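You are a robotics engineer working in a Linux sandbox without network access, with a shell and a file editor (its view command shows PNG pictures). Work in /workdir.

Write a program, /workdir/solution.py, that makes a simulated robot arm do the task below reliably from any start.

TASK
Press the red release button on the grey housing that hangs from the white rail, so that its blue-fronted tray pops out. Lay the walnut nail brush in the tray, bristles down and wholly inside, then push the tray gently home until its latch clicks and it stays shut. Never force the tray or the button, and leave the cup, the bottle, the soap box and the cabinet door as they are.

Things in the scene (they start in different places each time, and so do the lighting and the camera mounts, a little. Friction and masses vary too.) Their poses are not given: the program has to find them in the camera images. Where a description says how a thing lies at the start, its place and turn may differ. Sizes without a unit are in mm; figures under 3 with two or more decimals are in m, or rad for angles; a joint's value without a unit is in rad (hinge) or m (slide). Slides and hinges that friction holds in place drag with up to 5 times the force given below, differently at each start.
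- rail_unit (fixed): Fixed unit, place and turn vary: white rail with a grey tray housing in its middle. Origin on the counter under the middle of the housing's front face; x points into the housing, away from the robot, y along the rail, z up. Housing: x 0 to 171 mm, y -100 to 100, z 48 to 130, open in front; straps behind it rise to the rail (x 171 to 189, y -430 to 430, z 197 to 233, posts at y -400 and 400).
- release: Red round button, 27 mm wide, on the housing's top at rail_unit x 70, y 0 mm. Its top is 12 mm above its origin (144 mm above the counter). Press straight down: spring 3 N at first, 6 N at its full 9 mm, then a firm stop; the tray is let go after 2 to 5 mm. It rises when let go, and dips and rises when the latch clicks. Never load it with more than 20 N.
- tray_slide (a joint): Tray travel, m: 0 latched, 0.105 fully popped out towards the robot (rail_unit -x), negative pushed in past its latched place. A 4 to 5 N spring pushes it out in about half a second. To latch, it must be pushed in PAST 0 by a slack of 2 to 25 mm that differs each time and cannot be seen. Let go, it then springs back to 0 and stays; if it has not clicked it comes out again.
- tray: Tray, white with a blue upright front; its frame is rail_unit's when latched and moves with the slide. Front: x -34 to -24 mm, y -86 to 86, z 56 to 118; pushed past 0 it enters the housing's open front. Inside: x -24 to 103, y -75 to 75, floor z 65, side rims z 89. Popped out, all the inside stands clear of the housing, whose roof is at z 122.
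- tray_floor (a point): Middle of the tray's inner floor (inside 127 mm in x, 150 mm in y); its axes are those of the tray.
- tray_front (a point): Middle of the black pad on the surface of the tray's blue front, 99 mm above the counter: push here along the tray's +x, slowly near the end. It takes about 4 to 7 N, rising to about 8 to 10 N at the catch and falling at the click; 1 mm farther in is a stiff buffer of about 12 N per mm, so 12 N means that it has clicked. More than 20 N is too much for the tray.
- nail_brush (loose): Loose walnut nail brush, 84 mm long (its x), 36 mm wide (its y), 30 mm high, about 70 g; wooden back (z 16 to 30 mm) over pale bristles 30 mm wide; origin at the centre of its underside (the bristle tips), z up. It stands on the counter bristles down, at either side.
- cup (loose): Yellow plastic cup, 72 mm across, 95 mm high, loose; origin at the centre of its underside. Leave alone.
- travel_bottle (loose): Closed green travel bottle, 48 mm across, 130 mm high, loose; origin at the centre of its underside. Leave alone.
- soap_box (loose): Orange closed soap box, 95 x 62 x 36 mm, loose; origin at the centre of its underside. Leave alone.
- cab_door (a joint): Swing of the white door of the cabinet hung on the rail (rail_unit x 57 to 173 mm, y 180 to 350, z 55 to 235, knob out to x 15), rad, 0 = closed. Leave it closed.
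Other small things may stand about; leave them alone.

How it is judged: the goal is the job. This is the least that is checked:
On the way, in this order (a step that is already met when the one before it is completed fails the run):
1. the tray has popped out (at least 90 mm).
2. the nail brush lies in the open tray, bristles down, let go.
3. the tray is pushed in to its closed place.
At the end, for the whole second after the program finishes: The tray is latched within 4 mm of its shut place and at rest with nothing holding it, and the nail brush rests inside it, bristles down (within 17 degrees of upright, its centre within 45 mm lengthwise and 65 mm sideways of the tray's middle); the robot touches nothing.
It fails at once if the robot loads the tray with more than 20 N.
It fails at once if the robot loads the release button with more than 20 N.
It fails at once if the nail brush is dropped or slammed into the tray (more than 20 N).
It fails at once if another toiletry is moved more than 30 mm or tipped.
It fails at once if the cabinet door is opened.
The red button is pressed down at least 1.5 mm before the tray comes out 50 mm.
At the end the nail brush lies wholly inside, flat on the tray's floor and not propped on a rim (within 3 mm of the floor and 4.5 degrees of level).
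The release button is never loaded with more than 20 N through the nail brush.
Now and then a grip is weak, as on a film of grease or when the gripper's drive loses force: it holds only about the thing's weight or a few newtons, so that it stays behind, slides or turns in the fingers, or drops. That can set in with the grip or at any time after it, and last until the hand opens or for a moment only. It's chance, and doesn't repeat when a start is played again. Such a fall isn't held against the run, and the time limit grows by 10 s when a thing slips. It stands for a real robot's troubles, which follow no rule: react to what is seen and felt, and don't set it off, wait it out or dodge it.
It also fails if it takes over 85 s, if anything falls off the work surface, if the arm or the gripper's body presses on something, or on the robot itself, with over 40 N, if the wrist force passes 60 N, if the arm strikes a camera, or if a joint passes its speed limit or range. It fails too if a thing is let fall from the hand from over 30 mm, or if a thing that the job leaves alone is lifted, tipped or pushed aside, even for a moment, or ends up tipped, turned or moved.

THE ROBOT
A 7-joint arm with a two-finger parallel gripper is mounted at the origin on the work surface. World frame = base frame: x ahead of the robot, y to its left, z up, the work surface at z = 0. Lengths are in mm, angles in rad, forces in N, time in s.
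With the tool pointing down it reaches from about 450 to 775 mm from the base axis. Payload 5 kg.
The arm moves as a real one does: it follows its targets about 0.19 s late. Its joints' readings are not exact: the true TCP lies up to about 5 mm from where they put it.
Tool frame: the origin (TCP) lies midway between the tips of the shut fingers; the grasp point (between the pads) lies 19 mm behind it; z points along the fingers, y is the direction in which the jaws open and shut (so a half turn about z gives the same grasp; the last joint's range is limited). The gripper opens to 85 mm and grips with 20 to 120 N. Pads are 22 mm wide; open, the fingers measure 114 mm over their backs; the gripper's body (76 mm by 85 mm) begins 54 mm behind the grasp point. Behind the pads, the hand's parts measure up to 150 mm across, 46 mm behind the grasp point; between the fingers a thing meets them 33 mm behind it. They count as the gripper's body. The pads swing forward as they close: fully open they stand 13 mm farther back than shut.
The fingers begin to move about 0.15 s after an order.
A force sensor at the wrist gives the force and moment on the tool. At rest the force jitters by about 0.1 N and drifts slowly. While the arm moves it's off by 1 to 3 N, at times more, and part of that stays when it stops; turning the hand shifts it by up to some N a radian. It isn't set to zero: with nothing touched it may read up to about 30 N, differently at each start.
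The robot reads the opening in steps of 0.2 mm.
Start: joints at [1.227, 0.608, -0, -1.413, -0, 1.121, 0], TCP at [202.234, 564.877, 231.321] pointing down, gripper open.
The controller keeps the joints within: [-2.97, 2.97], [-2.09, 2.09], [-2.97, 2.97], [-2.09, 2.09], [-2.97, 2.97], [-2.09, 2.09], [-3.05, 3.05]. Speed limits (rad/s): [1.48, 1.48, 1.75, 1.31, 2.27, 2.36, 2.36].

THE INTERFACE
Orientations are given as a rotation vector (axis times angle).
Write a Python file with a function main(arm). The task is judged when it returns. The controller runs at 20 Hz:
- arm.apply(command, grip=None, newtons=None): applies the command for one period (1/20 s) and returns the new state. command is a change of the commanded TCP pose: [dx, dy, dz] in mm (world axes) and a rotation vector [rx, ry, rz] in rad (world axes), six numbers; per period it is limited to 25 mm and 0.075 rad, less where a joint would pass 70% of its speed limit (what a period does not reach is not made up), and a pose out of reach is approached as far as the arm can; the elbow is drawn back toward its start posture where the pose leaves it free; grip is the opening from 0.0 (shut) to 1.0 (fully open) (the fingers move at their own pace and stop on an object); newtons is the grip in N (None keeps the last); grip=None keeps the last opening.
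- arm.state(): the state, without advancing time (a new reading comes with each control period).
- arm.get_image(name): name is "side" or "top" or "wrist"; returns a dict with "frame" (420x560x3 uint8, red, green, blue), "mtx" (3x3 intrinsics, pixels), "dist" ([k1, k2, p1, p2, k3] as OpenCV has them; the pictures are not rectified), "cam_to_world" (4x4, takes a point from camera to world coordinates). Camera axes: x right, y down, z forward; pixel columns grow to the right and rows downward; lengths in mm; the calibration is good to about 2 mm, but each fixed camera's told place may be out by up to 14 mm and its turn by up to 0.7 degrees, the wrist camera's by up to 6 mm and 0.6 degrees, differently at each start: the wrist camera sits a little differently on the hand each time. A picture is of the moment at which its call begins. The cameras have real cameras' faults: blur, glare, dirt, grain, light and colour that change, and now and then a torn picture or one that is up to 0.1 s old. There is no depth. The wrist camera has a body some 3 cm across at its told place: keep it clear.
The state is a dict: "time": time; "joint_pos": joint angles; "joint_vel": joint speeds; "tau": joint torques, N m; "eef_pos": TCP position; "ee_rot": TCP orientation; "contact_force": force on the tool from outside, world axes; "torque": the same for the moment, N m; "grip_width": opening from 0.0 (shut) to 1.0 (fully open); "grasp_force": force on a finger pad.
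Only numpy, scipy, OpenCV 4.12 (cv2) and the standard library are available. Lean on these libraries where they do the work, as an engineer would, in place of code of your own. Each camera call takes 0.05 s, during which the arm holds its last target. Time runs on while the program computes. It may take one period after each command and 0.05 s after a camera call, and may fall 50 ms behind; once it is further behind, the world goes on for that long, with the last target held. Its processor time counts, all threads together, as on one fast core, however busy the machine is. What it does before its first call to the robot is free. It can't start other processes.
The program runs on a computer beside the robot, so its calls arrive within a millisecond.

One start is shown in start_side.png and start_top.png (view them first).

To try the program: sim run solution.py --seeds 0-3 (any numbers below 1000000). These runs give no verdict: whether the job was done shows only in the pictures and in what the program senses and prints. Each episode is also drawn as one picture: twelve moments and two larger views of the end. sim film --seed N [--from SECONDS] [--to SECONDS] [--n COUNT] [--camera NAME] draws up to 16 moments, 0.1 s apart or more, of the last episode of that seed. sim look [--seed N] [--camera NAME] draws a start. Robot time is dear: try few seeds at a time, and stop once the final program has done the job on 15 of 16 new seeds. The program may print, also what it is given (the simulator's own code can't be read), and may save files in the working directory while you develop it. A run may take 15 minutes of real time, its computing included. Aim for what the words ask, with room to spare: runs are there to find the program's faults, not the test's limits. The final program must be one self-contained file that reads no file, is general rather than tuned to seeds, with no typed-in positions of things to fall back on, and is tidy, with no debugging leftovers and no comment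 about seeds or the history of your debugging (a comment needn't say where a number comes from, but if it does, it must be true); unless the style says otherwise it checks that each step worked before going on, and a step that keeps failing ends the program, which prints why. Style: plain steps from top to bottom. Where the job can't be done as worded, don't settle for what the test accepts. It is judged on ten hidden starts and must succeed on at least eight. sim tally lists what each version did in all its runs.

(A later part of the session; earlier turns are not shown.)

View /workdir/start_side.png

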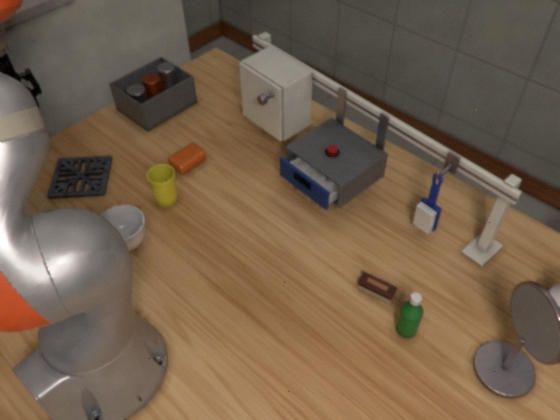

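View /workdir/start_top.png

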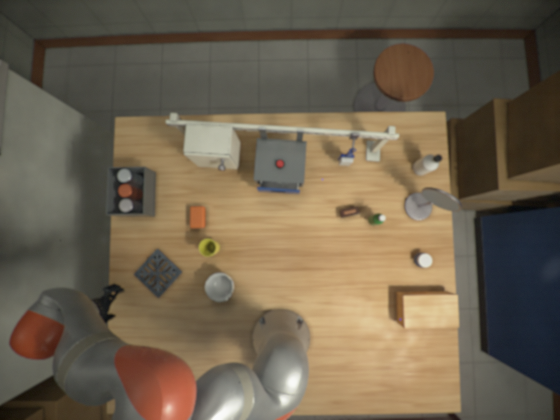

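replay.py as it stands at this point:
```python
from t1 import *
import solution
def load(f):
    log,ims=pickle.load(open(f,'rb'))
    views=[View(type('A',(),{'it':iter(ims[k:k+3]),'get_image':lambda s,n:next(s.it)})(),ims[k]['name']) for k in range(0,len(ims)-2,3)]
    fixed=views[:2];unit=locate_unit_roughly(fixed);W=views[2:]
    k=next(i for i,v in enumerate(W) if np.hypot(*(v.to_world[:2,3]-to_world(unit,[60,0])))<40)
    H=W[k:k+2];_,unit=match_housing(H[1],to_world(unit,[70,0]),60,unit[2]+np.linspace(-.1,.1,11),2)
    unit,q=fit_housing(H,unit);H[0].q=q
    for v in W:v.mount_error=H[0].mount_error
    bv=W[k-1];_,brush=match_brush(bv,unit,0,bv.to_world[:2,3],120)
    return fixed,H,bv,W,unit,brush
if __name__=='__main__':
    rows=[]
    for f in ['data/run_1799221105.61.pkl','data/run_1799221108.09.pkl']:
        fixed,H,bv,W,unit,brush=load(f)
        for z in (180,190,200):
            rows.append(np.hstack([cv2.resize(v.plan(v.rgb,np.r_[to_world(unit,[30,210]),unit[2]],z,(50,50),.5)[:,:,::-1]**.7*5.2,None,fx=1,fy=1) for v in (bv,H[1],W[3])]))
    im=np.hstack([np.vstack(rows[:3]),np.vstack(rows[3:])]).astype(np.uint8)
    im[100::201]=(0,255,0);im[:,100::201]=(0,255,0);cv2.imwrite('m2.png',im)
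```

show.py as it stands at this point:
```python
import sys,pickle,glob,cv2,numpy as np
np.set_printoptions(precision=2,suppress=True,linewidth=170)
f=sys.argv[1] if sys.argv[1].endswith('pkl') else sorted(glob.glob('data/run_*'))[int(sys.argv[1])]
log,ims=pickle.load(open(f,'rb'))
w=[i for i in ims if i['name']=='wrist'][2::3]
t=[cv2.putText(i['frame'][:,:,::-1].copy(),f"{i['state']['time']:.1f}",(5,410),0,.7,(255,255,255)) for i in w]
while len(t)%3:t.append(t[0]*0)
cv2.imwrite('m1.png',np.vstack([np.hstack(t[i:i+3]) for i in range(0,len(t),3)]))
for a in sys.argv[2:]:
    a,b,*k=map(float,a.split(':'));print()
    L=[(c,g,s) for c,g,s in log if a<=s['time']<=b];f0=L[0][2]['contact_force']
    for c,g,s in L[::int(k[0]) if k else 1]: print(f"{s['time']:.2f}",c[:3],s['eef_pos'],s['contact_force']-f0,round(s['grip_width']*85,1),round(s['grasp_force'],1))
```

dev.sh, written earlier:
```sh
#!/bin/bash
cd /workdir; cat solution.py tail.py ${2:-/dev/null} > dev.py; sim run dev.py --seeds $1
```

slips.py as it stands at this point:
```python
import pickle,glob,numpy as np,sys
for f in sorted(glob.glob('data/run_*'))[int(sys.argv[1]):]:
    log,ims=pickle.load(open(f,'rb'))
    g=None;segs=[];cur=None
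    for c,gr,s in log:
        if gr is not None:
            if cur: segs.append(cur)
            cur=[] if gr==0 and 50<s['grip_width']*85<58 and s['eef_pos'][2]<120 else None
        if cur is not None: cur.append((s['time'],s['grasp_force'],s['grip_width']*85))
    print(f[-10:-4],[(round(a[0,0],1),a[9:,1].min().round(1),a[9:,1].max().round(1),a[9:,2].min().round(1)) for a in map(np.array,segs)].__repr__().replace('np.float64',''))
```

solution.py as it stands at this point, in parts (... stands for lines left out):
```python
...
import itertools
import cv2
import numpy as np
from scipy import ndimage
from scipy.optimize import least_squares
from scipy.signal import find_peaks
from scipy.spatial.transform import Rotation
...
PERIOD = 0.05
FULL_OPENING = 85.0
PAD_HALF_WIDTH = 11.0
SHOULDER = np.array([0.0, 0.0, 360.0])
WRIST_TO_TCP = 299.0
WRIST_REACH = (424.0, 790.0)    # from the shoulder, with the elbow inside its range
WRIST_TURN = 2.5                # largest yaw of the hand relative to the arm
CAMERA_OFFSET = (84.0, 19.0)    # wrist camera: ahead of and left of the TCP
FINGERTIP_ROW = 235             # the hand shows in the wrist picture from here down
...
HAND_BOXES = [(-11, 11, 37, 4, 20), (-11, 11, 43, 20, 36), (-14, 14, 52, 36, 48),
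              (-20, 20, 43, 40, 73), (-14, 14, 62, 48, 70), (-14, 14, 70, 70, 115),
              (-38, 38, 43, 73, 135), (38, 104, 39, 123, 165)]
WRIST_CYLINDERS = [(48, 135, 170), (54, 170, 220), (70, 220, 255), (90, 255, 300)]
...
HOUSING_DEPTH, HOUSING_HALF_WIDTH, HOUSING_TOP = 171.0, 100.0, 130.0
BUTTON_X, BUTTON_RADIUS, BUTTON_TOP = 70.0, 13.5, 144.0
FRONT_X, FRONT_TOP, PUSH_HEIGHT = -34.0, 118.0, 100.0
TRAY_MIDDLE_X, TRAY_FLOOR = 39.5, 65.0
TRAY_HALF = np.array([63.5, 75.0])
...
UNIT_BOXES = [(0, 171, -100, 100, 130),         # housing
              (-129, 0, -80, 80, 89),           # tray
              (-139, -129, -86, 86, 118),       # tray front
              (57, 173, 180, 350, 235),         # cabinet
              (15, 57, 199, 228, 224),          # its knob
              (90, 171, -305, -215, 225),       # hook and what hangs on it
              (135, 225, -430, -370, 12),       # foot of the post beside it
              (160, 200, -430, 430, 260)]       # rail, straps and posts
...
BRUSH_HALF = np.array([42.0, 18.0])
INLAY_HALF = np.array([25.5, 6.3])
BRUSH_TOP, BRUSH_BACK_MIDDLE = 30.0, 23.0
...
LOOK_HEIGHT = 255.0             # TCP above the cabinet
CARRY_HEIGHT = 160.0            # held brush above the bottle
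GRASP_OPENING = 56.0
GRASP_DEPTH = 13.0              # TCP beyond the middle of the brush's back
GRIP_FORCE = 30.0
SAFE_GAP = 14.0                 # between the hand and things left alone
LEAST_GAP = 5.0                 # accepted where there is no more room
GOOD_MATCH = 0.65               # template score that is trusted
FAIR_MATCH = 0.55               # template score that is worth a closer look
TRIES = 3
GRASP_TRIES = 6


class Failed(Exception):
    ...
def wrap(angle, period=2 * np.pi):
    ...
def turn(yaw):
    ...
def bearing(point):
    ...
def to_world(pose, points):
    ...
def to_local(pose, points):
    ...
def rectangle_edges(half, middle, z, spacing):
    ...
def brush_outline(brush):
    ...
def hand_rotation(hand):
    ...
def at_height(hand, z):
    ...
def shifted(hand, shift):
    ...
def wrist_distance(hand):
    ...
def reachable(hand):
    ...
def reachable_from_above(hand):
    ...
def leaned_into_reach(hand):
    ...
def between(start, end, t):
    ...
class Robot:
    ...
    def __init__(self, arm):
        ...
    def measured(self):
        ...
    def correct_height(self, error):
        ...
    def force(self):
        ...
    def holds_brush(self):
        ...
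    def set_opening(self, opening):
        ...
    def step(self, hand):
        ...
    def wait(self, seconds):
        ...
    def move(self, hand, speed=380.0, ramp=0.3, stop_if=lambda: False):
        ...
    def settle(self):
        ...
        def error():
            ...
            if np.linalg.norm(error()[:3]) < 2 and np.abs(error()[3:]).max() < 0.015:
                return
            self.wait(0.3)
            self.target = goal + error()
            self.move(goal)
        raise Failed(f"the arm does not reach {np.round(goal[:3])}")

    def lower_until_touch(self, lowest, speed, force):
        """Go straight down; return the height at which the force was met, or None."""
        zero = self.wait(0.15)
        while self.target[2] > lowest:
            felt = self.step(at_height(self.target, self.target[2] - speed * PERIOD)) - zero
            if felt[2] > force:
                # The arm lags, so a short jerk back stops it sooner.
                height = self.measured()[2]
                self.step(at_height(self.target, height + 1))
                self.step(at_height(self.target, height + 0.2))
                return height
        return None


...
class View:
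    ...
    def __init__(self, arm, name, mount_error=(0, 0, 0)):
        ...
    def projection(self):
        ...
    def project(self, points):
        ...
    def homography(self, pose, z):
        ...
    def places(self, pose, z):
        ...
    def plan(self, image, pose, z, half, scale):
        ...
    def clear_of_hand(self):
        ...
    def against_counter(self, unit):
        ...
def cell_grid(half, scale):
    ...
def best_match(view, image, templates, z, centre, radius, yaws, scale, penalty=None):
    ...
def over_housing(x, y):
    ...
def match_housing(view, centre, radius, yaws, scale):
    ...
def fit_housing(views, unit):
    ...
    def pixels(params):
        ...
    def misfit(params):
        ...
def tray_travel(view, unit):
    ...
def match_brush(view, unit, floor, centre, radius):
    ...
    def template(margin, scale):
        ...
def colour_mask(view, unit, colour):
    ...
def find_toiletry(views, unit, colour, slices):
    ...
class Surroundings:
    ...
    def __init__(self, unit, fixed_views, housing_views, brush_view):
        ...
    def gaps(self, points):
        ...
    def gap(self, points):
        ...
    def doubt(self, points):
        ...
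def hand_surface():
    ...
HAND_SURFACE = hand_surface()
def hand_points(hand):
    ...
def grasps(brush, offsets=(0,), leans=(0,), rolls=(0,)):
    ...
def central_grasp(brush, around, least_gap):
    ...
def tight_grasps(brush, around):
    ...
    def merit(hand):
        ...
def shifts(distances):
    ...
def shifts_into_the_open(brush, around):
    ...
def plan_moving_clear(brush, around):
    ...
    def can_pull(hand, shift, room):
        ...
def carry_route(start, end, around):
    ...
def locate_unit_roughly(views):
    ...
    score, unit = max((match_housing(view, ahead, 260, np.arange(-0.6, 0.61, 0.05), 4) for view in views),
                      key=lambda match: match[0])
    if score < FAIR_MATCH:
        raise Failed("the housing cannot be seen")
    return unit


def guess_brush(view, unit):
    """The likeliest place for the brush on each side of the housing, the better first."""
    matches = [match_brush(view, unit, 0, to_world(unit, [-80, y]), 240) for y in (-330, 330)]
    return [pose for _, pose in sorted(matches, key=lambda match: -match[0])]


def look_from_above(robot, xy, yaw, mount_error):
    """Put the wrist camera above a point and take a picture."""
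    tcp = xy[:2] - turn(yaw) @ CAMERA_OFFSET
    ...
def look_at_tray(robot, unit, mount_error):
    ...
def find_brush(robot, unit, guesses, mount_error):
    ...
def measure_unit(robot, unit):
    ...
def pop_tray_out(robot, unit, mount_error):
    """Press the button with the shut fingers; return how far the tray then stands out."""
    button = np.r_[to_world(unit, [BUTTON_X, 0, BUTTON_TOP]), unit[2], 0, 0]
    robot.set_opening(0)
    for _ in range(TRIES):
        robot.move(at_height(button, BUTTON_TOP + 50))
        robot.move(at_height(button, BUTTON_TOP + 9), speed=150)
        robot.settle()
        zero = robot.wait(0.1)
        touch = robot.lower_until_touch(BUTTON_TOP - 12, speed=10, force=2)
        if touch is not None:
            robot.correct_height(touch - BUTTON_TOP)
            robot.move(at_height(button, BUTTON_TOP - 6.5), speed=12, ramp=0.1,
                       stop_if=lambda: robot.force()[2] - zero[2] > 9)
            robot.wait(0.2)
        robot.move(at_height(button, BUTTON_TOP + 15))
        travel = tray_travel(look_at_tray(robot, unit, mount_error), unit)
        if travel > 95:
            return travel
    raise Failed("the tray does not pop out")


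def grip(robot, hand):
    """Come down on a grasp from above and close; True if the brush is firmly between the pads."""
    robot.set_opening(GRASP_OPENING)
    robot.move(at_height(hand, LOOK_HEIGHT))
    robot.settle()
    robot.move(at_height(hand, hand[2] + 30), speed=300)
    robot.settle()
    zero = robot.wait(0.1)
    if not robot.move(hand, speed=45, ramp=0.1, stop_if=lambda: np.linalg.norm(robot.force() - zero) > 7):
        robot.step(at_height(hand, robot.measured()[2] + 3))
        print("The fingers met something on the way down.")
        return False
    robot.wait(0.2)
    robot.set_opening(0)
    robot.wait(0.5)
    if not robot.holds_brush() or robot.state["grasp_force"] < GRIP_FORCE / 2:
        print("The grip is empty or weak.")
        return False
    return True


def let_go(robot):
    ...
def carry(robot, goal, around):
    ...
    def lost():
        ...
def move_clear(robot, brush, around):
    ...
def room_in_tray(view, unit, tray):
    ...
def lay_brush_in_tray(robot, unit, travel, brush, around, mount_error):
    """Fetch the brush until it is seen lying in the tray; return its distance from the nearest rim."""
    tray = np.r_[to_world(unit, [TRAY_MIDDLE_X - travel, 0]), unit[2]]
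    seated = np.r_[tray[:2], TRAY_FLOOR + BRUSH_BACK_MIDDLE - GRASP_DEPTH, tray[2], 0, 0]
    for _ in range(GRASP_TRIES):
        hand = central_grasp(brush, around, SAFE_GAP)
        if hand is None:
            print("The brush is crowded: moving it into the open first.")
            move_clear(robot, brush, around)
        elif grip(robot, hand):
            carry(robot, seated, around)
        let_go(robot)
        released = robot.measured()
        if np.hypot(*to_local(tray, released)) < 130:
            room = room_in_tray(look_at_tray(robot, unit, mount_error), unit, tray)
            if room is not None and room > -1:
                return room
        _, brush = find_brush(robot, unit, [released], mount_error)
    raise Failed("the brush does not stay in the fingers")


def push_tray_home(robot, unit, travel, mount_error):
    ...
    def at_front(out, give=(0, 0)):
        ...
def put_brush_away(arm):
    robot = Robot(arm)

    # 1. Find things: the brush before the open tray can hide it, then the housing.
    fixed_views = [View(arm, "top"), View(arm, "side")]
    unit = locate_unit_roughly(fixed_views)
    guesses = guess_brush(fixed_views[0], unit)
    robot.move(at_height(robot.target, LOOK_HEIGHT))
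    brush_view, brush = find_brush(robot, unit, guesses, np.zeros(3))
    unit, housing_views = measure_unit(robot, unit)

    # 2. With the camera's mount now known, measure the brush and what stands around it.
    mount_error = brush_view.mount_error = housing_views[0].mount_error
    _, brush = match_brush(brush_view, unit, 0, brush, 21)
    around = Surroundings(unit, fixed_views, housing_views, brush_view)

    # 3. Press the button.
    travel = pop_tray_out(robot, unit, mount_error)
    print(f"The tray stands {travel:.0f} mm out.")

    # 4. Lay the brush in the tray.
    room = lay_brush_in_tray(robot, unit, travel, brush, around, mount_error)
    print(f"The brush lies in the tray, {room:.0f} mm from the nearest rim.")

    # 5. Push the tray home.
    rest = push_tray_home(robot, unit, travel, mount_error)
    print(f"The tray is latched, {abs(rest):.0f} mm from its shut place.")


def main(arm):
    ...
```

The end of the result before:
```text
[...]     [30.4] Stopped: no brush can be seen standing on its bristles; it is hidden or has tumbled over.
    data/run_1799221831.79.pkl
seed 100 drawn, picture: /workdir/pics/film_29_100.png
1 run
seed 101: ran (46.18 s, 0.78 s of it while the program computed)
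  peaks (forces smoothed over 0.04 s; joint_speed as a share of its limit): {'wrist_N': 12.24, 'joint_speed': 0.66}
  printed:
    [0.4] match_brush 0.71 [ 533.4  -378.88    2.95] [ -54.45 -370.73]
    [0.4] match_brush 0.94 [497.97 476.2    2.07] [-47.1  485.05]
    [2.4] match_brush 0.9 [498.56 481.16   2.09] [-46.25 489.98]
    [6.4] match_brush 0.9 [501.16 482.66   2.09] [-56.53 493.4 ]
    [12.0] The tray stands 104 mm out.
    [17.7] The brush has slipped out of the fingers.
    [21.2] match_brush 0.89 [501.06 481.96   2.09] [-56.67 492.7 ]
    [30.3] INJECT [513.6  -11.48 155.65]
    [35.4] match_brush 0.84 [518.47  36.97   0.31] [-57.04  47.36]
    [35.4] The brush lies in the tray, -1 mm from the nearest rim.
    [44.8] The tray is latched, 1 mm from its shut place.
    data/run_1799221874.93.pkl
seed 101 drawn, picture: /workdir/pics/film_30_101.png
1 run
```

```bash
cd /workdir; python3 - <<'E'
from replay import *
rows=[]
def tile(v): return (v.rgb[:300,:,::-1]**.75*4).clip(0,255).astype(np.uint8)
f,H,bv,W,u,b=load('data/run_1799221831.79.pkl'); rows.append(np.hstack([tile(v) for v in W[4:7]]))
f,H,bv,W,u,b=load('data/run_1799221874.93.pkl'); a=tile(W[-2]); z=cv2.resize(a[100:250,150:430],(560,300))
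f,H,bv,W,u,b=load('data/run_1799221795.40.pkl'); rows.append(np.hstack([z,tile(bv),cv2.resize(tile(bv)[60:210,150:430],(560,300))]))
cv2.imwrite('m2.png',np.vstack(rows))
E
python3 show.py data/run_1799221874.93.pkl 30:33.6:3 | head -30
```

View /workdir/m2.png

```text

30.02 [ 0.    0.   -1.12] [513.48 -11.25 162.23] [0. 0. 0.] 35.3 30.7
30.18 [ 0.   -0.   -4.48] [513.56 -11.45 160.53] [0.   0.07 1.05] 35.3 30.7
30.32 [ 0.   -0.   -6.71] [513.64 -11.48 151.72] [-0.38 -0.03  0.84] 35.3 30.7
30.48 [ 0.   -0.   -3.36] [513.61 -11.49 135.72] [-0.45 -0.26  0.67] 37.4 0.0
30.62 [0. 0. 0.] [513.51 -11.48 122.35] [-0.12  0.38  0.47] 37.4 0.0
30.77 [0. 0. 0.] [513.44 -11.48 116.77] [-0.14 -0.35  0.43] 31.5 0.0
30.93 [0. 0. 0.] [513.47 -11.49 115.55] [-0.05 -0.24  0.64] 9.3 0.0
31.07 [ 0.    0.   -0.75] [513.51 -11.49 114.98] [ 0.01 -0.01  0.73] 0.0 0.0
31.23 [ 0.    0.   -0.75] [513.5 -11.5 113.3] [-0.06 -0.12  0.33] 0.0 0.0
31.38 [ 0.    0.   -0.75] [513.51 -11.48 111.18] [-0.13  0.25  0.6 ] 0.0 0.0
31.52 [ 0.    0.   -0.75] [513.49 -11.49 108.94] [-0.19 -0.31  1.13] 0.0 0.0
31.68 [ 0.    0.   -0.75] [513.5  -11.49 106.7 ] [-0.03 -0.15  0.91] 0.0 0.0
31.82 [ 0.    0.   -0.75] [513.49 -11.48 104.44] [-0.16 -0.3   0.84] 0.0 0.0
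31.98 [ 0.    0.   -0.75] [513.5 -11.5 102.2] [-0.24 -0.29  0.48] 0.0 0.0
32.12 [ 0.    0.   -0.75] [513.5  -11.49  99.95] [0.01 0.04 1.1 ] 0.0 0.0
32.27 [ 0.    0.   -0.75] [513.51 -11.49  97.7 ] [-0.17 -0.07  0.81] 0.0 0.0
32.42 [ 0.    0.   -0.75] [513.56 -11.5   95.51] [-0.19 -0.52  4.89] -0.0 2.2
32.58 [0. 0. 0.] [513.64 -11.56  94.91] [-0.29 -1.    6.47] -0.0 2.8
32.73 [ 0.    0.   -0.12] [513.59 -11.53  95.54] [-0.27 -0.4   3.91] -0.0 1.6
32.88 [ 0.    0.   -0.12] [513.6  -11.51  95.56] [-0.27 -0.33  4.  ] -0.0 1.7
33.02 [ 0.    0.   -0.12] [513.61 -11.51  95.31] [-0.12 -0.47  5.18] -0.0 2.3
33.17 [ 0.    0.   -0.12] [513.65 -11.53  94.99] [-0.08 -0.69  7.11] -0.0 3.2
33.33 [ 0.   0.  -0.8] [513.64 -11.55  94.81] [-0.41 -0.79  7.28] -0.0 3.5
33.48 [0. 0. 0.] [513.64 -11.54  95.14] [-0.31 -0.64  6.06] -0.0 2.7
```

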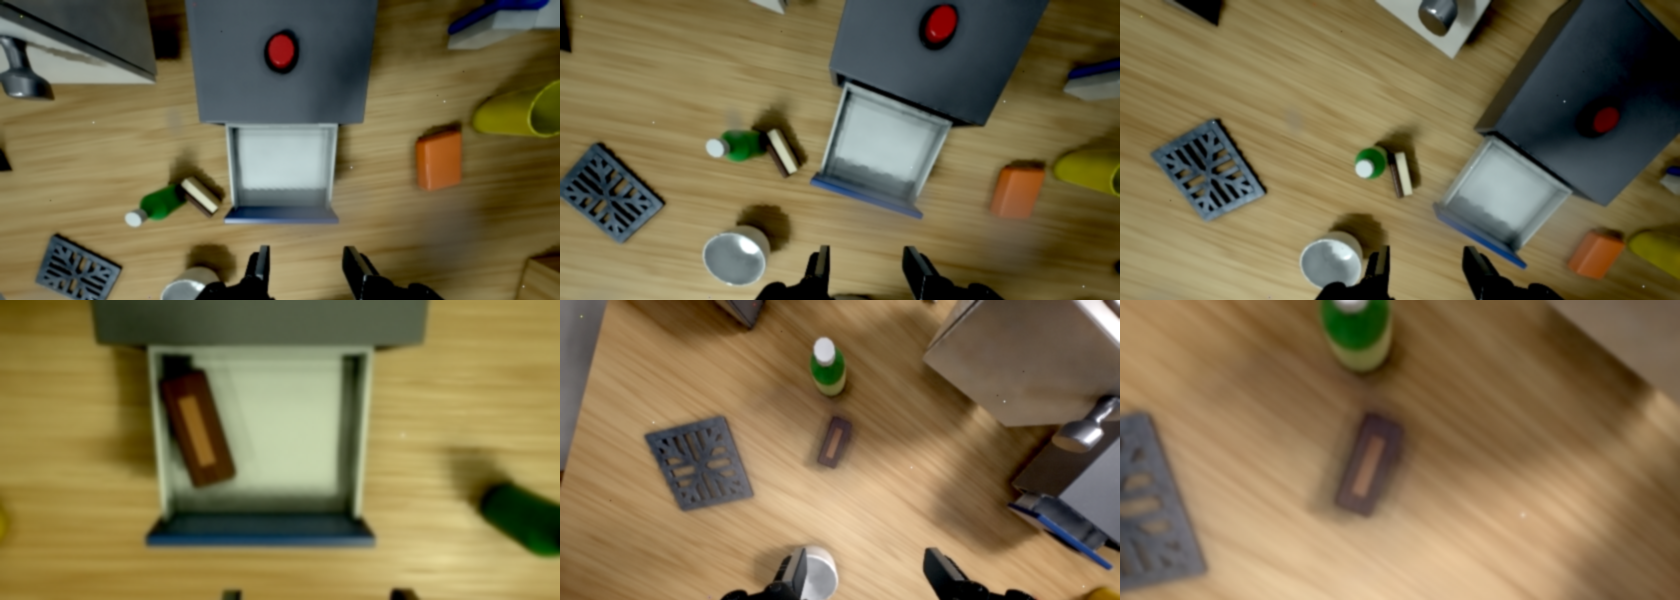

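```bash
cd /workdir; python3 - <<'E'
s=open('/workdir/solution.py').read()
def rep(a,b,n=1):
    global s
    assert a in s,a
    s=s.replace(a,b)
rep('''    def lower_until_touch(self, lowest, speed, force):
        """Go straight down; return the height at which the force was met, or None."""
        zero = self.wait(0.15)
        while self.target[2] > lowest:''','''    def lower_until_touch(self, lowest, speed, force, stop_if=lambda: False):
        """Go straight down; return the height at which the force was met, or None."""
        zero = self.wait(0.15)
        while self.target[2] > lowest and not stop_if():''')
rep('''        robot.wait(0.2)
    if lost():
        print("The brush has slipped out of the fingers.")
        return
    # A brush that has turned in the fingers lands early but gives way.
    # One that has slid down lands squarely, and that contact is stiff, so creep.
    robot.lower_until_touch(goal[2] + 14, speed=15, force=3)
    robot.lower_until_touch(goal[2] - 4, speed=2.5, force=2)
''','''        robot.wait(0.2)
        # A brush that has turned in the fingers lands early but gives way.
        # One that has slid down lands squarely, and that contact is stiff, so creep.
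        robot.lower_until_touch(goal[2] + 14, speed=15, force=3, stop_if=lost)
        robot.lower_until_touch(goal[2] - 4, speed=2.5, force=2, stop_if=lost)
    if lost():
        print("The brush has slipped out of the fingers.")
''')
rep("GOOD_MATCH = 0.65 ","GOOD_MATCH = 0.62 ")
rep("if room is not None and room > -1:","if room is not None and room > -2:    # against a rim, as near as can be measured")
rep('''def guess_brush(view, unit):
    """The likeliest place for the brush on each side of the housing, the better first."""
    matches = [match_brush(view, unit, 0, to_world(unit, [-80, y]), 240) for y in (-330, 330)]
    return [pose for _, pose in sorted(matches, key=lambda match: -match[0])]''','''def guess_brush(views, unit):
    """The two likeliest places for the brush in the fixed cameras' pictures, the better first."""
    matches = [match_brush(view, unit, 0, to_world(unit, [-80, y]), 240) for view in views for y in (-330, 330)]
    best, *others = (pose for _, pose in sorted(matches, key=lambda match: -match[0]))
    return [best, *[pose for pose in others if np.linalg.norm(pose[:2] - best[:2]) > 150][:1]]''')
rep("guess_brush(fixed_views[0], unit)","guess_brush(fixed_views, unit)")
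open('/workdir/solution.py','w').write(s)
E
cat > t8.py <<'E'
from replay import *
seen=set()
for f in sorted(glob.glob('data/run_*')):
    try: fixed,H,bv,W,unit,brush=load(f)
    except StopIteration: continue
    key=tuple((brush[:2]/20).round())
    if key in seen: continue
    seen.add(key)
    m=[match_brush(v,unit,0,to_world(unit,[-80,y]),240) for v in fixed for y in (-330,330)]
    print(f[-10:-4],*[f"{s:.2f}{'*' if np.hypot(*(p-brush)[:2])<60 else ' '}" for s,p in m],[round(np.hypot(*(g-brush)[:2])) for g in guess_brush(fixed,unit)])
E
python3 t8.py
```

```text
501.19 0.63  0.89* 0.63  0.83* [8, 789]
784.44 0.88* 0.73  0.86* 0.82  [6, 642]
884.38 0.86* 0.66  0.88* 0.72  [12, 538]
887.06 0.89* 0.60  0.91* 0.61  [15, 555]
891.64 0.68  0.79* 0.76  0.71* [21, 745]
898.38 0.93* 0.72  0.86* 0.61  [7, 661]
105.61 0.69  0.87* 0.73  0.85* [15, 457]
108.09 0.66  0.92* 0.67  0.92* [18, 742]
126.48 0.66  0.83* 0.64  0.71* [8, 639]
135.05 0.64  0.93* 0.81  0.77* [9, 413]
375.01 0.71  0.94* 0.67  0.94* [7, 861]
375.79 0.67  0.91* 0.66  0.62  [23, 641]
389.76 0.73* 0.65  0.92* 0.77  [20, 605]
410.61 0.69  0.94* 0.64  0.94* [20, 695]
414.27 0.94* 0.78  0.89* 0.78  [30, 840]
795.40 0.76  0.67* 0.74  0.67  [671, 14]
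805.04 0.74* 0.65  0.80* 0.71  [19, 661]
```

```bash
cd /workdir; python3 -m pyflakes solution.py 2>/dev/null; awk 'length>120' solution.py; sim run solution.py --seeds 200-207
```

```text
seed 200: ran (71.24 s, 0.89 s of it while the program computed)
  peaks (forces smoothed over 0.04 s; joint_speed as a share of its limit): {'wrist_N': 12.59, 'joint_speed': 0.62}
  printed:
    The tray stands 105 mm out.
    The brush is crowded: moving it into the open first.
    The brush has slipped out of the fingers.
    The brush lies in the tray, 21 mm from the nearest rim.
    The tray is latched, 0 mm from its shut place.
seed 201: ran (40.78 s, 0.53 s of it while the program computed)
  peaks (forces smoothed over 0.04 s; joint_speed as a share of its limit): {'wrist_N': 12.39, 'joint_speed': 0.6}
  printed:
    The tray stands 103 mm out.
    The brush lies in the tray, 20 mm from the nearest rim.
    The tray is latched, 2 mm from its shut place.
seed 202: ran (45.56 s, 0.51 s of it while the program computed)
  peaks (forces smoothed over 0.04 s; joint_speed as a share of its limit): {'wrist_N': 12.46, 'joint_speed': 0.61}
  printed:
    The tray stands 104 mm out.
    The brush lies in the tray, 20 mm from the nearest rim.
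    The tray is latched, 0 mm from its shut place.
seed 203: ran (53.09 s, 0.84 s of it while the program computed)
  peaks (forces smoothed over 0.04 s; joint_speed as a share of its limit): {'wrist_N': 12.56, 'joint_speed': 0.62}
  printed:
    The tray stands 104 mm out.
    The brush is crowded: moving it into the open first.
    The brush lies in the tray, 20 mm from the nearest rim.
    The tray is latched, 0 mm from its shut place.
seed 204: ran (47.08 s, 0.48 s of it while the program computed)
  peaks (forces smoothed over 0.04 s; joint_speed as a share of its limit): {'wrist_N': 12.65, 'joint_speed': 0.67}
  printed:
    The tray stands 106 mm out.
    The brush lies in the tray, 20 mm from the nearest rim.
    The tray is latched, 2 mm from its shut place.
seed 205: ran (53.88 s, 0.73 s of it while the program computed)
  peaks (forces smoothed over 0.04 s; joint_speed as a share of its limit): {'wrist_N': 12.95, 'joint_speed': 0.6}
  printed:
    The tray stands 105 mm out.
    The brush is crowded: moving it into the open first.
    The brush lies in the tray, 20 mm from the nearest rim.
    The tray is latched, 1 mm from its shut place.
seed 206: ran (46.79 s, 0.49 s of it while the program computed)
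  peaks (forces smoothed over 0.04 s; joint_speed as a share of its limit): {'wrist_N': 12.27, 'joint_speed': 0.68}
  printed:
    The tray stands 104 mm out.
    The brush lies in the tray, 20 mm from the nearest rim.
    The tray is latched, 0 mm from its shut place.
seed 207: ran (50.86 s, 0.76 s of it while the program computed)
  peaks (forces smoothed over 0.04 s; joint_speed as a share of its limit): {'wrist_N': 13.97, 'joint_speed': 0.6}
  printed:
    The tray stands 106 mm out.
    The brush is crowded: moving it into the open first.
    The brush lies in the tray, 20 mm from the nearest rim.
    The tray is latched, 2 mm from its shut place.
seed 200 drawn, picture: /workdir/pics/film_38_200.png
seed 201 drawn, picture: /workdir/pics/film_38_201.png
seed 202 drawn, picture: /workdir/pics/film_38_202.png
seed 203 drawn, picture: /workdir/pics/film_38_203.png
seed 204 drawn, picture: /workdir/pics/film_38_204.png
seed 205 drawn, picture: /workdir/pics/film_38_205.png
seed 206 drawn, picture: /workdir/pics/film_38_206.png
seed 207 drawn, picture: /workdir/pics/film_38_207.png
8 run
```

```bash
cd /workdir; sim film --seed 200 --n 2 --camera side; sim film --seed 200 --n 2 --camera top;  python3 -c "
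import cv2,glob
for f in glob.glob('pics/part*200*'): print(f,cv2.imread(f).shape)"
```

View /workdir/pics/film_38_200.png

```text
picture: /workdir/pics/part_2_200.png
picture: /workdir/pics/part_3_200.png
pics/part_3_200.png (450, 1200, 3)
pics/part_2_200.png (450, 1200, 3)
```

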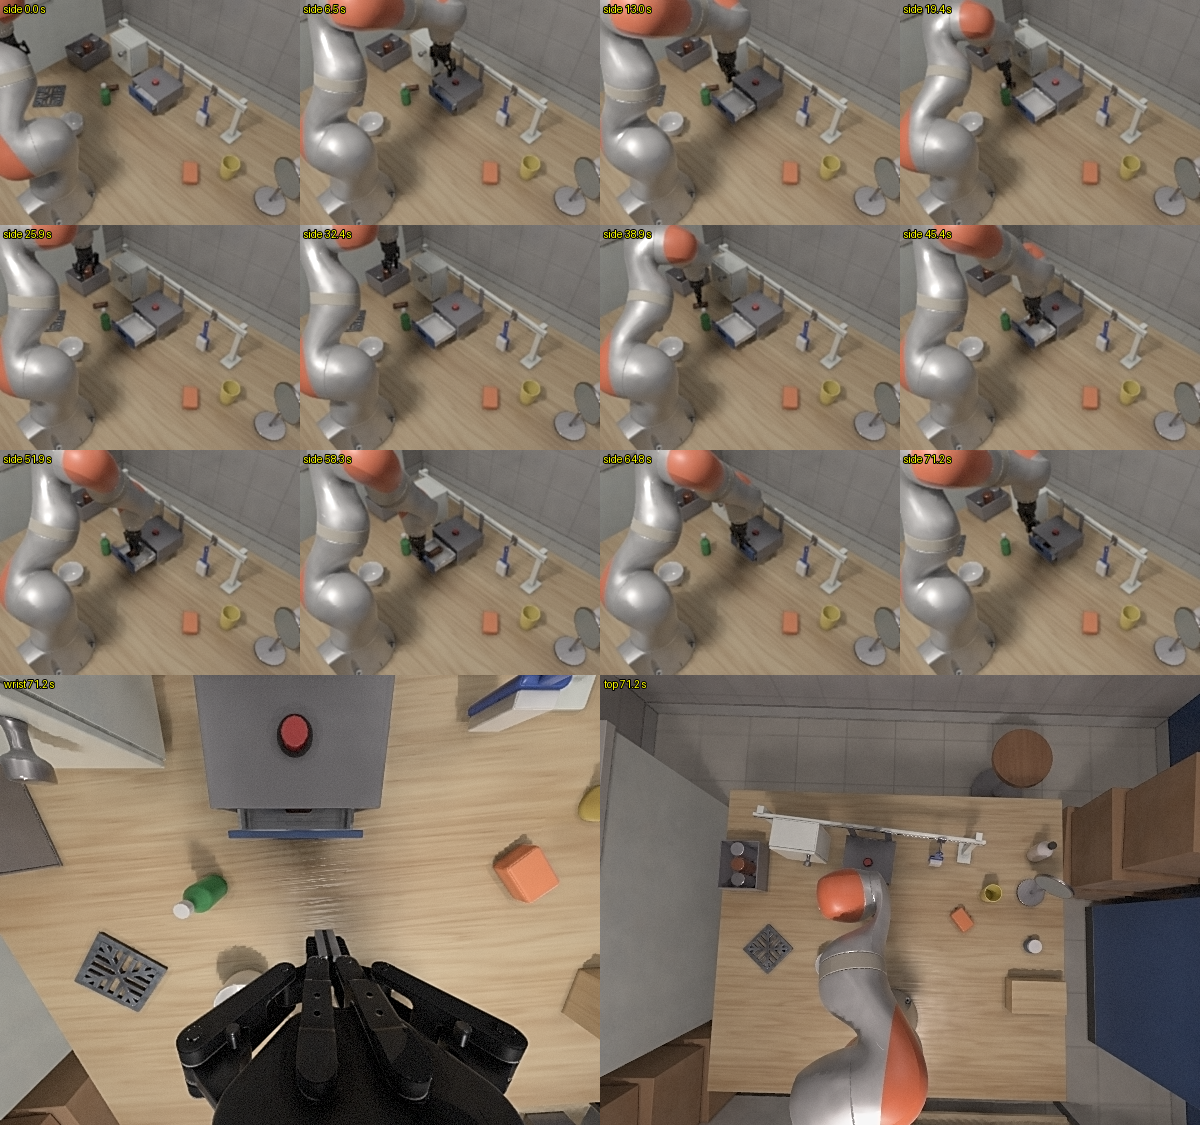

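```bash
cd /workdir; sim run solution.py --seeds 208-215; cat > diff.py <<'E'
import subprocess,sys,cv2,numpy as np
T=[]
for s in range(int(sys.argv[1]),int(sys.argv[2])+1):
    p=subprocess.run(['sim','film','--seed',str(s),'--n','2','--camera','side'],capture_output=True,text=True).stdout.split()[-1]
    im=cv2.imread(p);a,b=im[:,:600],im[:,600:]
    f=lambda x:cv2.GaussianBlur(x.astype(np.float32),(0,0),.8)
    t=np.clip(128+2.5*(f(b)-f(a))+.35*(f(a)-110),0,255).astype(np.uint8)[50:420,80:560]
    T.append(cv2.putText(t.copy(),str(s),(400,20),0,.7,(0,0,255),2))
while len(T)%4:T.append(T[0]*0)
cv2.imwrite('m2.png',np.vstack([np.hstack(T[i:i+4]) for i in range(0,len(T),4)]))
E
python3 diff.py 200 215
```

View /workdir/m2.png

```text
seed 208: ran (48.27 s, 0.52 s of it while the program computed)
  peaks (forces smoothed over 0.04 s; joint_speed as a share of its limit): {'wrist_N': 12.06, 'joint_speed': 0.62}
  printed:
    The tray stands 104 mm out.
    The brush lies in the tray, 20 mm from the nearest rim.
    The tray is latched, 0 mm from its shut place.
seed 209: ran (41.34 s, 0.49 s of it while the program computed)
  peaks (forces smoothed over 0.04 s; joint_speed as a share of its limit): {'wrist_N': 12.86, 'joint_speed': 0.59}
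  printed:
    The tray stands 106 mm out.
    The brush lies in the tray, 20 mm from the nearest rim.
    The tray is latched, 1 mm from its shut place.
seed 210: ran (42.18 s, 0.48 s of it while the program computed)
  peaks (forces smoothed over 0.04 s; joint_speed as a share of its limit): {'wrist_N': 12.64, 'joint_speed': 0.6}
  printed:
    The tray stands 106 mm out.
    The brush lies in the tray, 20 mm from the nearest rim.
    The tray is latched, 2 mm from its shut place.
seed 211: ran (44.05 s, 0.5 s of it while the program computed)
  peaks (forces smoothed over 0.04 s; joint_speed as a share of its limit): {'wrist_N': 13.0, 'joint_speed': 0.64}
  printed:
    The tray stands 104 mm out.
    The brush lies in the tray, 21 mm from the nearest rim.
    The tray is latched, 0 mm from its shut place.
seed 212: ran (46.88 s, 0.53 s of it while the program computed)
  peaks (forces smoothed over 0.04 s; joint_speed as a share of its limit): {'wrist_N': 12.46, 'joint_speed': 0.63}
  printed:
    The tray stands 104 mm out.
    The brush lies in the tray, 20 mm from the nearest rim.
    The tray is latched, 0 mm from its shut place.
seed 213: ran (48.9 s, 0.5 s of it while the program computed)
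  peaks (forces smoothed over 0.04 s; joint_speed as a share of its limit): {'wrist_N': 13.12, 'joint_speed': 0.61}
  printed:
    The tray stands 106 mm out.
    The brush lies in the tray, 21 mm from the nearest rim.
    The tray is latched, 2 mm from its shut place.
seed 214: ran (48.42 s, 0.52 s of it while the program computed)
  peaks (forces smoothed over 0.04 s; joint_speed as a share of its limit): {'wrist_N': 12.82, 'joint_speed': 0.63}
  printed:
    The tray stands 104 mm out.
    The brush lies in the tray, 20 mm from the nearest rim.
    The tray is latched, 0 mm from its shut place.
seed 215: ran (47.19 s, 0.49 s of it while the program computed)
  peaks (forces smoothed over 0.04 s; joint_speed as a share of its limit): {'wrist_N': 12.3, 'joint_speed': 0.61}
  printed:
    The tray stands 107 mm out.
    The brush lies in the tray, 20 mm from the nearest rim.
    The tray is latched, 1 mm from its shut place.
seed 208 drawn, picture: /workdir/pics/film_46_208.png
seed 209 drawn, picture: /workdir/pics/film_46_209.png
seed 210 drawn, picture: /workdir/pics/film_46_210.png
seed 211 drawn, picture: /workdir/pics/film_46_211.png
seed 212 drawn, picture: /workdir/pics/film_46_212.png
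seed 213 drawn, picture: /workdir/pics/film_46_213.png
seed 214 drawn, picture: /workdir/pics/film_46_214.png
seed 215 drawn, picture: /workdir/pics/film_46_215.png
8 run
```

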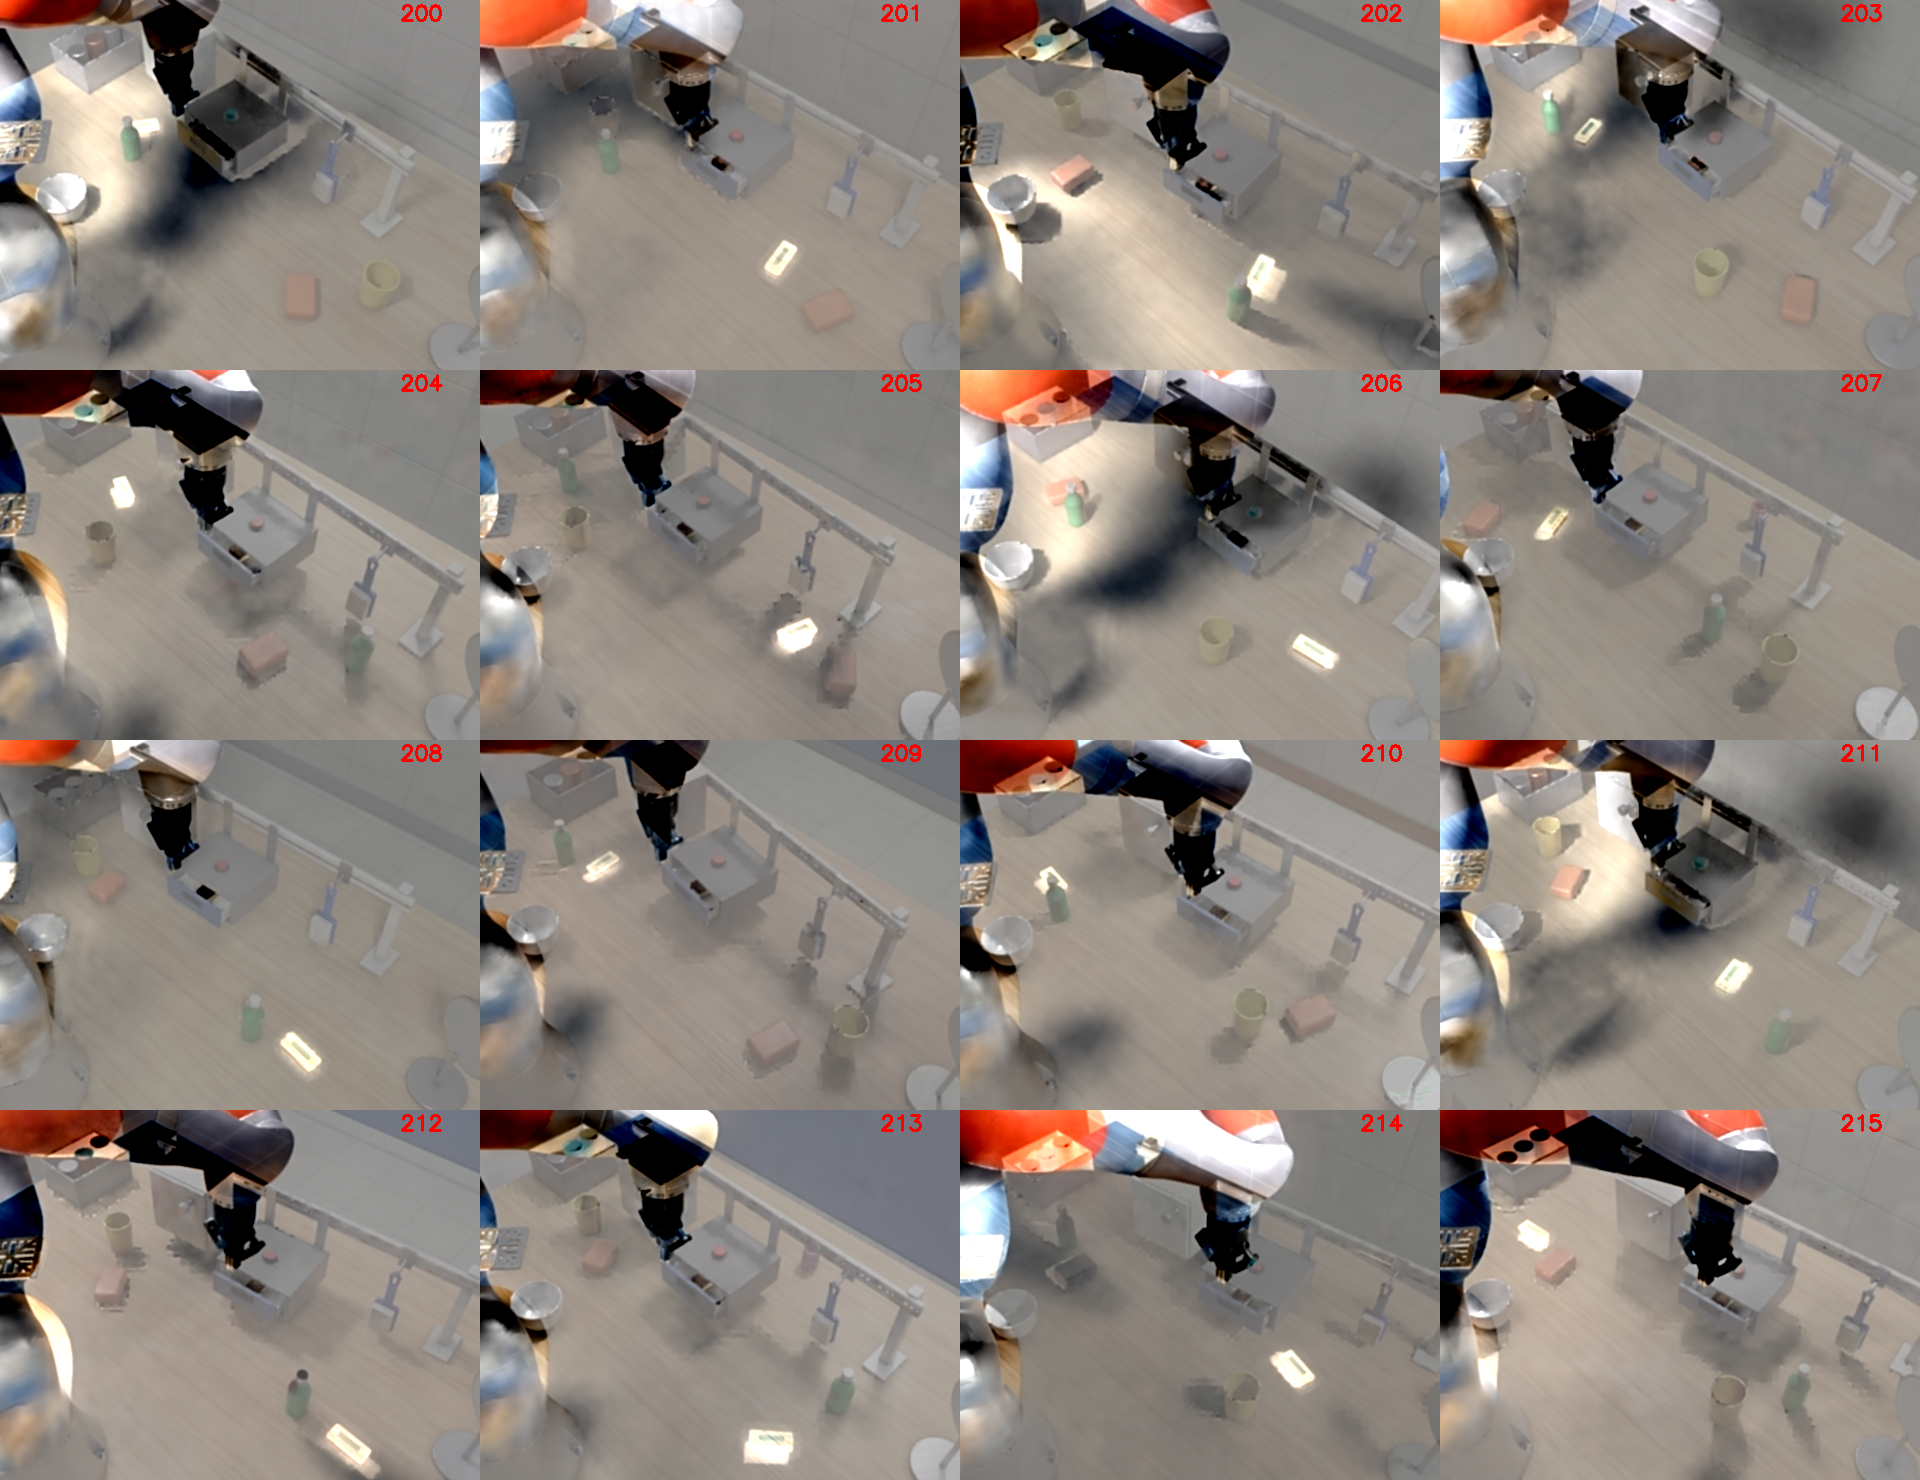

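```bash
cd /workdir; sim tally; grep -nE "seed|pickle|open\(|print\(|^import|^from" solution.py; wc -l solution.py; mkdir -p dev && mv t[0-9].py an[0-9].py probe*.py inj*.py inhand.py slips.py show.py replay.py diff.py tail.py dev.py dev.sh m*.png data dev/; rm -rf __pycache__; ls
```

```text
versions 1-1: 1 runs
version 2, probe1.py: 4 runs, on seeds 2,4,8,29; peak wrist force 1 N, highest fall 0 mm, largest shift of a thing to be left alone 0 mm
version 3, dev.py: 1 runs, on seeds 1; peak wrist force 26 N, highest fall 0 mm, largest shift of a thing to be left alone 0 mm
version 4, dev.py: 1 runs, on seeds 2; peak wrist force 12 N, highest fall 0 mm, largest shift of a thing to be left alone 0 mm
version 5, dev.py: 4 runs, on seeds 3-6; peak wrist force 13 N, highest fall 0 mm, largest shift of a thing to be left alone 0 mm
version 6, dev.py: 4 runs, on seeds 8,15,34,43; peak wrist force 84 N, highest fall 0 mm, largest shift of a thing to be left alone 0 mm
version 7, dev.py: 2 runs, on seeds 34,43; peak wrist force 12 N, highest fall 0 mm, largest shift of a thing to be left alone 0 mm
version 8, dev.py: 6 runs, on seeds 34,100-104; peak wrist force 13 N, highest fall 1 mm, largest shift of a thing to be left alone 0 mm
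version 9, dev.py: 2 runs, on seeds 100,104; peak wrist force 7 N, highest fall 99 mm, largest shift of a thing to be left alone 0 mm
version 10, dev.py: 3 runs, on seeds 12,35,42; peak wrist force 12 N, highest fall 0 mm, largest shift of a thing to be left alone 0 mm
version 11, dev.py: 1 runs, on seeds 100; peak wrist force 6 N, highest fall 110 mm, largest shift of a thing to be left alone 0 mm
version 12, dev.py: 1 runs, on seeds 101; peak wrist force 12 N, highest fall 37 mm, largest shift of a thing to be left alone 0 mm
version 13, solution.py as it stands: 16 runs, on seeds 200-215; peak wrist force 14 N, highest fall 1 mm, largest shift of a thing to be left alone 0 mm
8:import itertools
10:import cv2
11:import numpy as np
12:from scipy import ndimage
13:from scipy.optimize import least_squares
14:from scipy.signal import find_peaks
15:from scipy.spatial.transform import Rotation
549:def shifts_into_the_open(brush, around):
575:    hands, goals = tight_grasps(brush, around), shifts_into_the_open(brush, around)
694:        print("The fingers met something on the way down.")
700:        print("The grip is empty or weak.")
728:        print("The brush has slipped out of the fingers.")
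757:            print("The brush is crowded: moving it into the open first.")
801:        print("The tray has come out again.")
823:    print(f"The tray stands {travel:.0f} mm out.")
827:    print(f"The brush lies in the tray, {room:.0f} mm from the nearest rim.")
831:    print(f"The tray is latched, {abs(rest):.0f} mm from its shut place.")
838:        print(f"Stopped: {reason}.")
838 solution.py
dev
pics
solution.py
start_side.png
start_top.png
```

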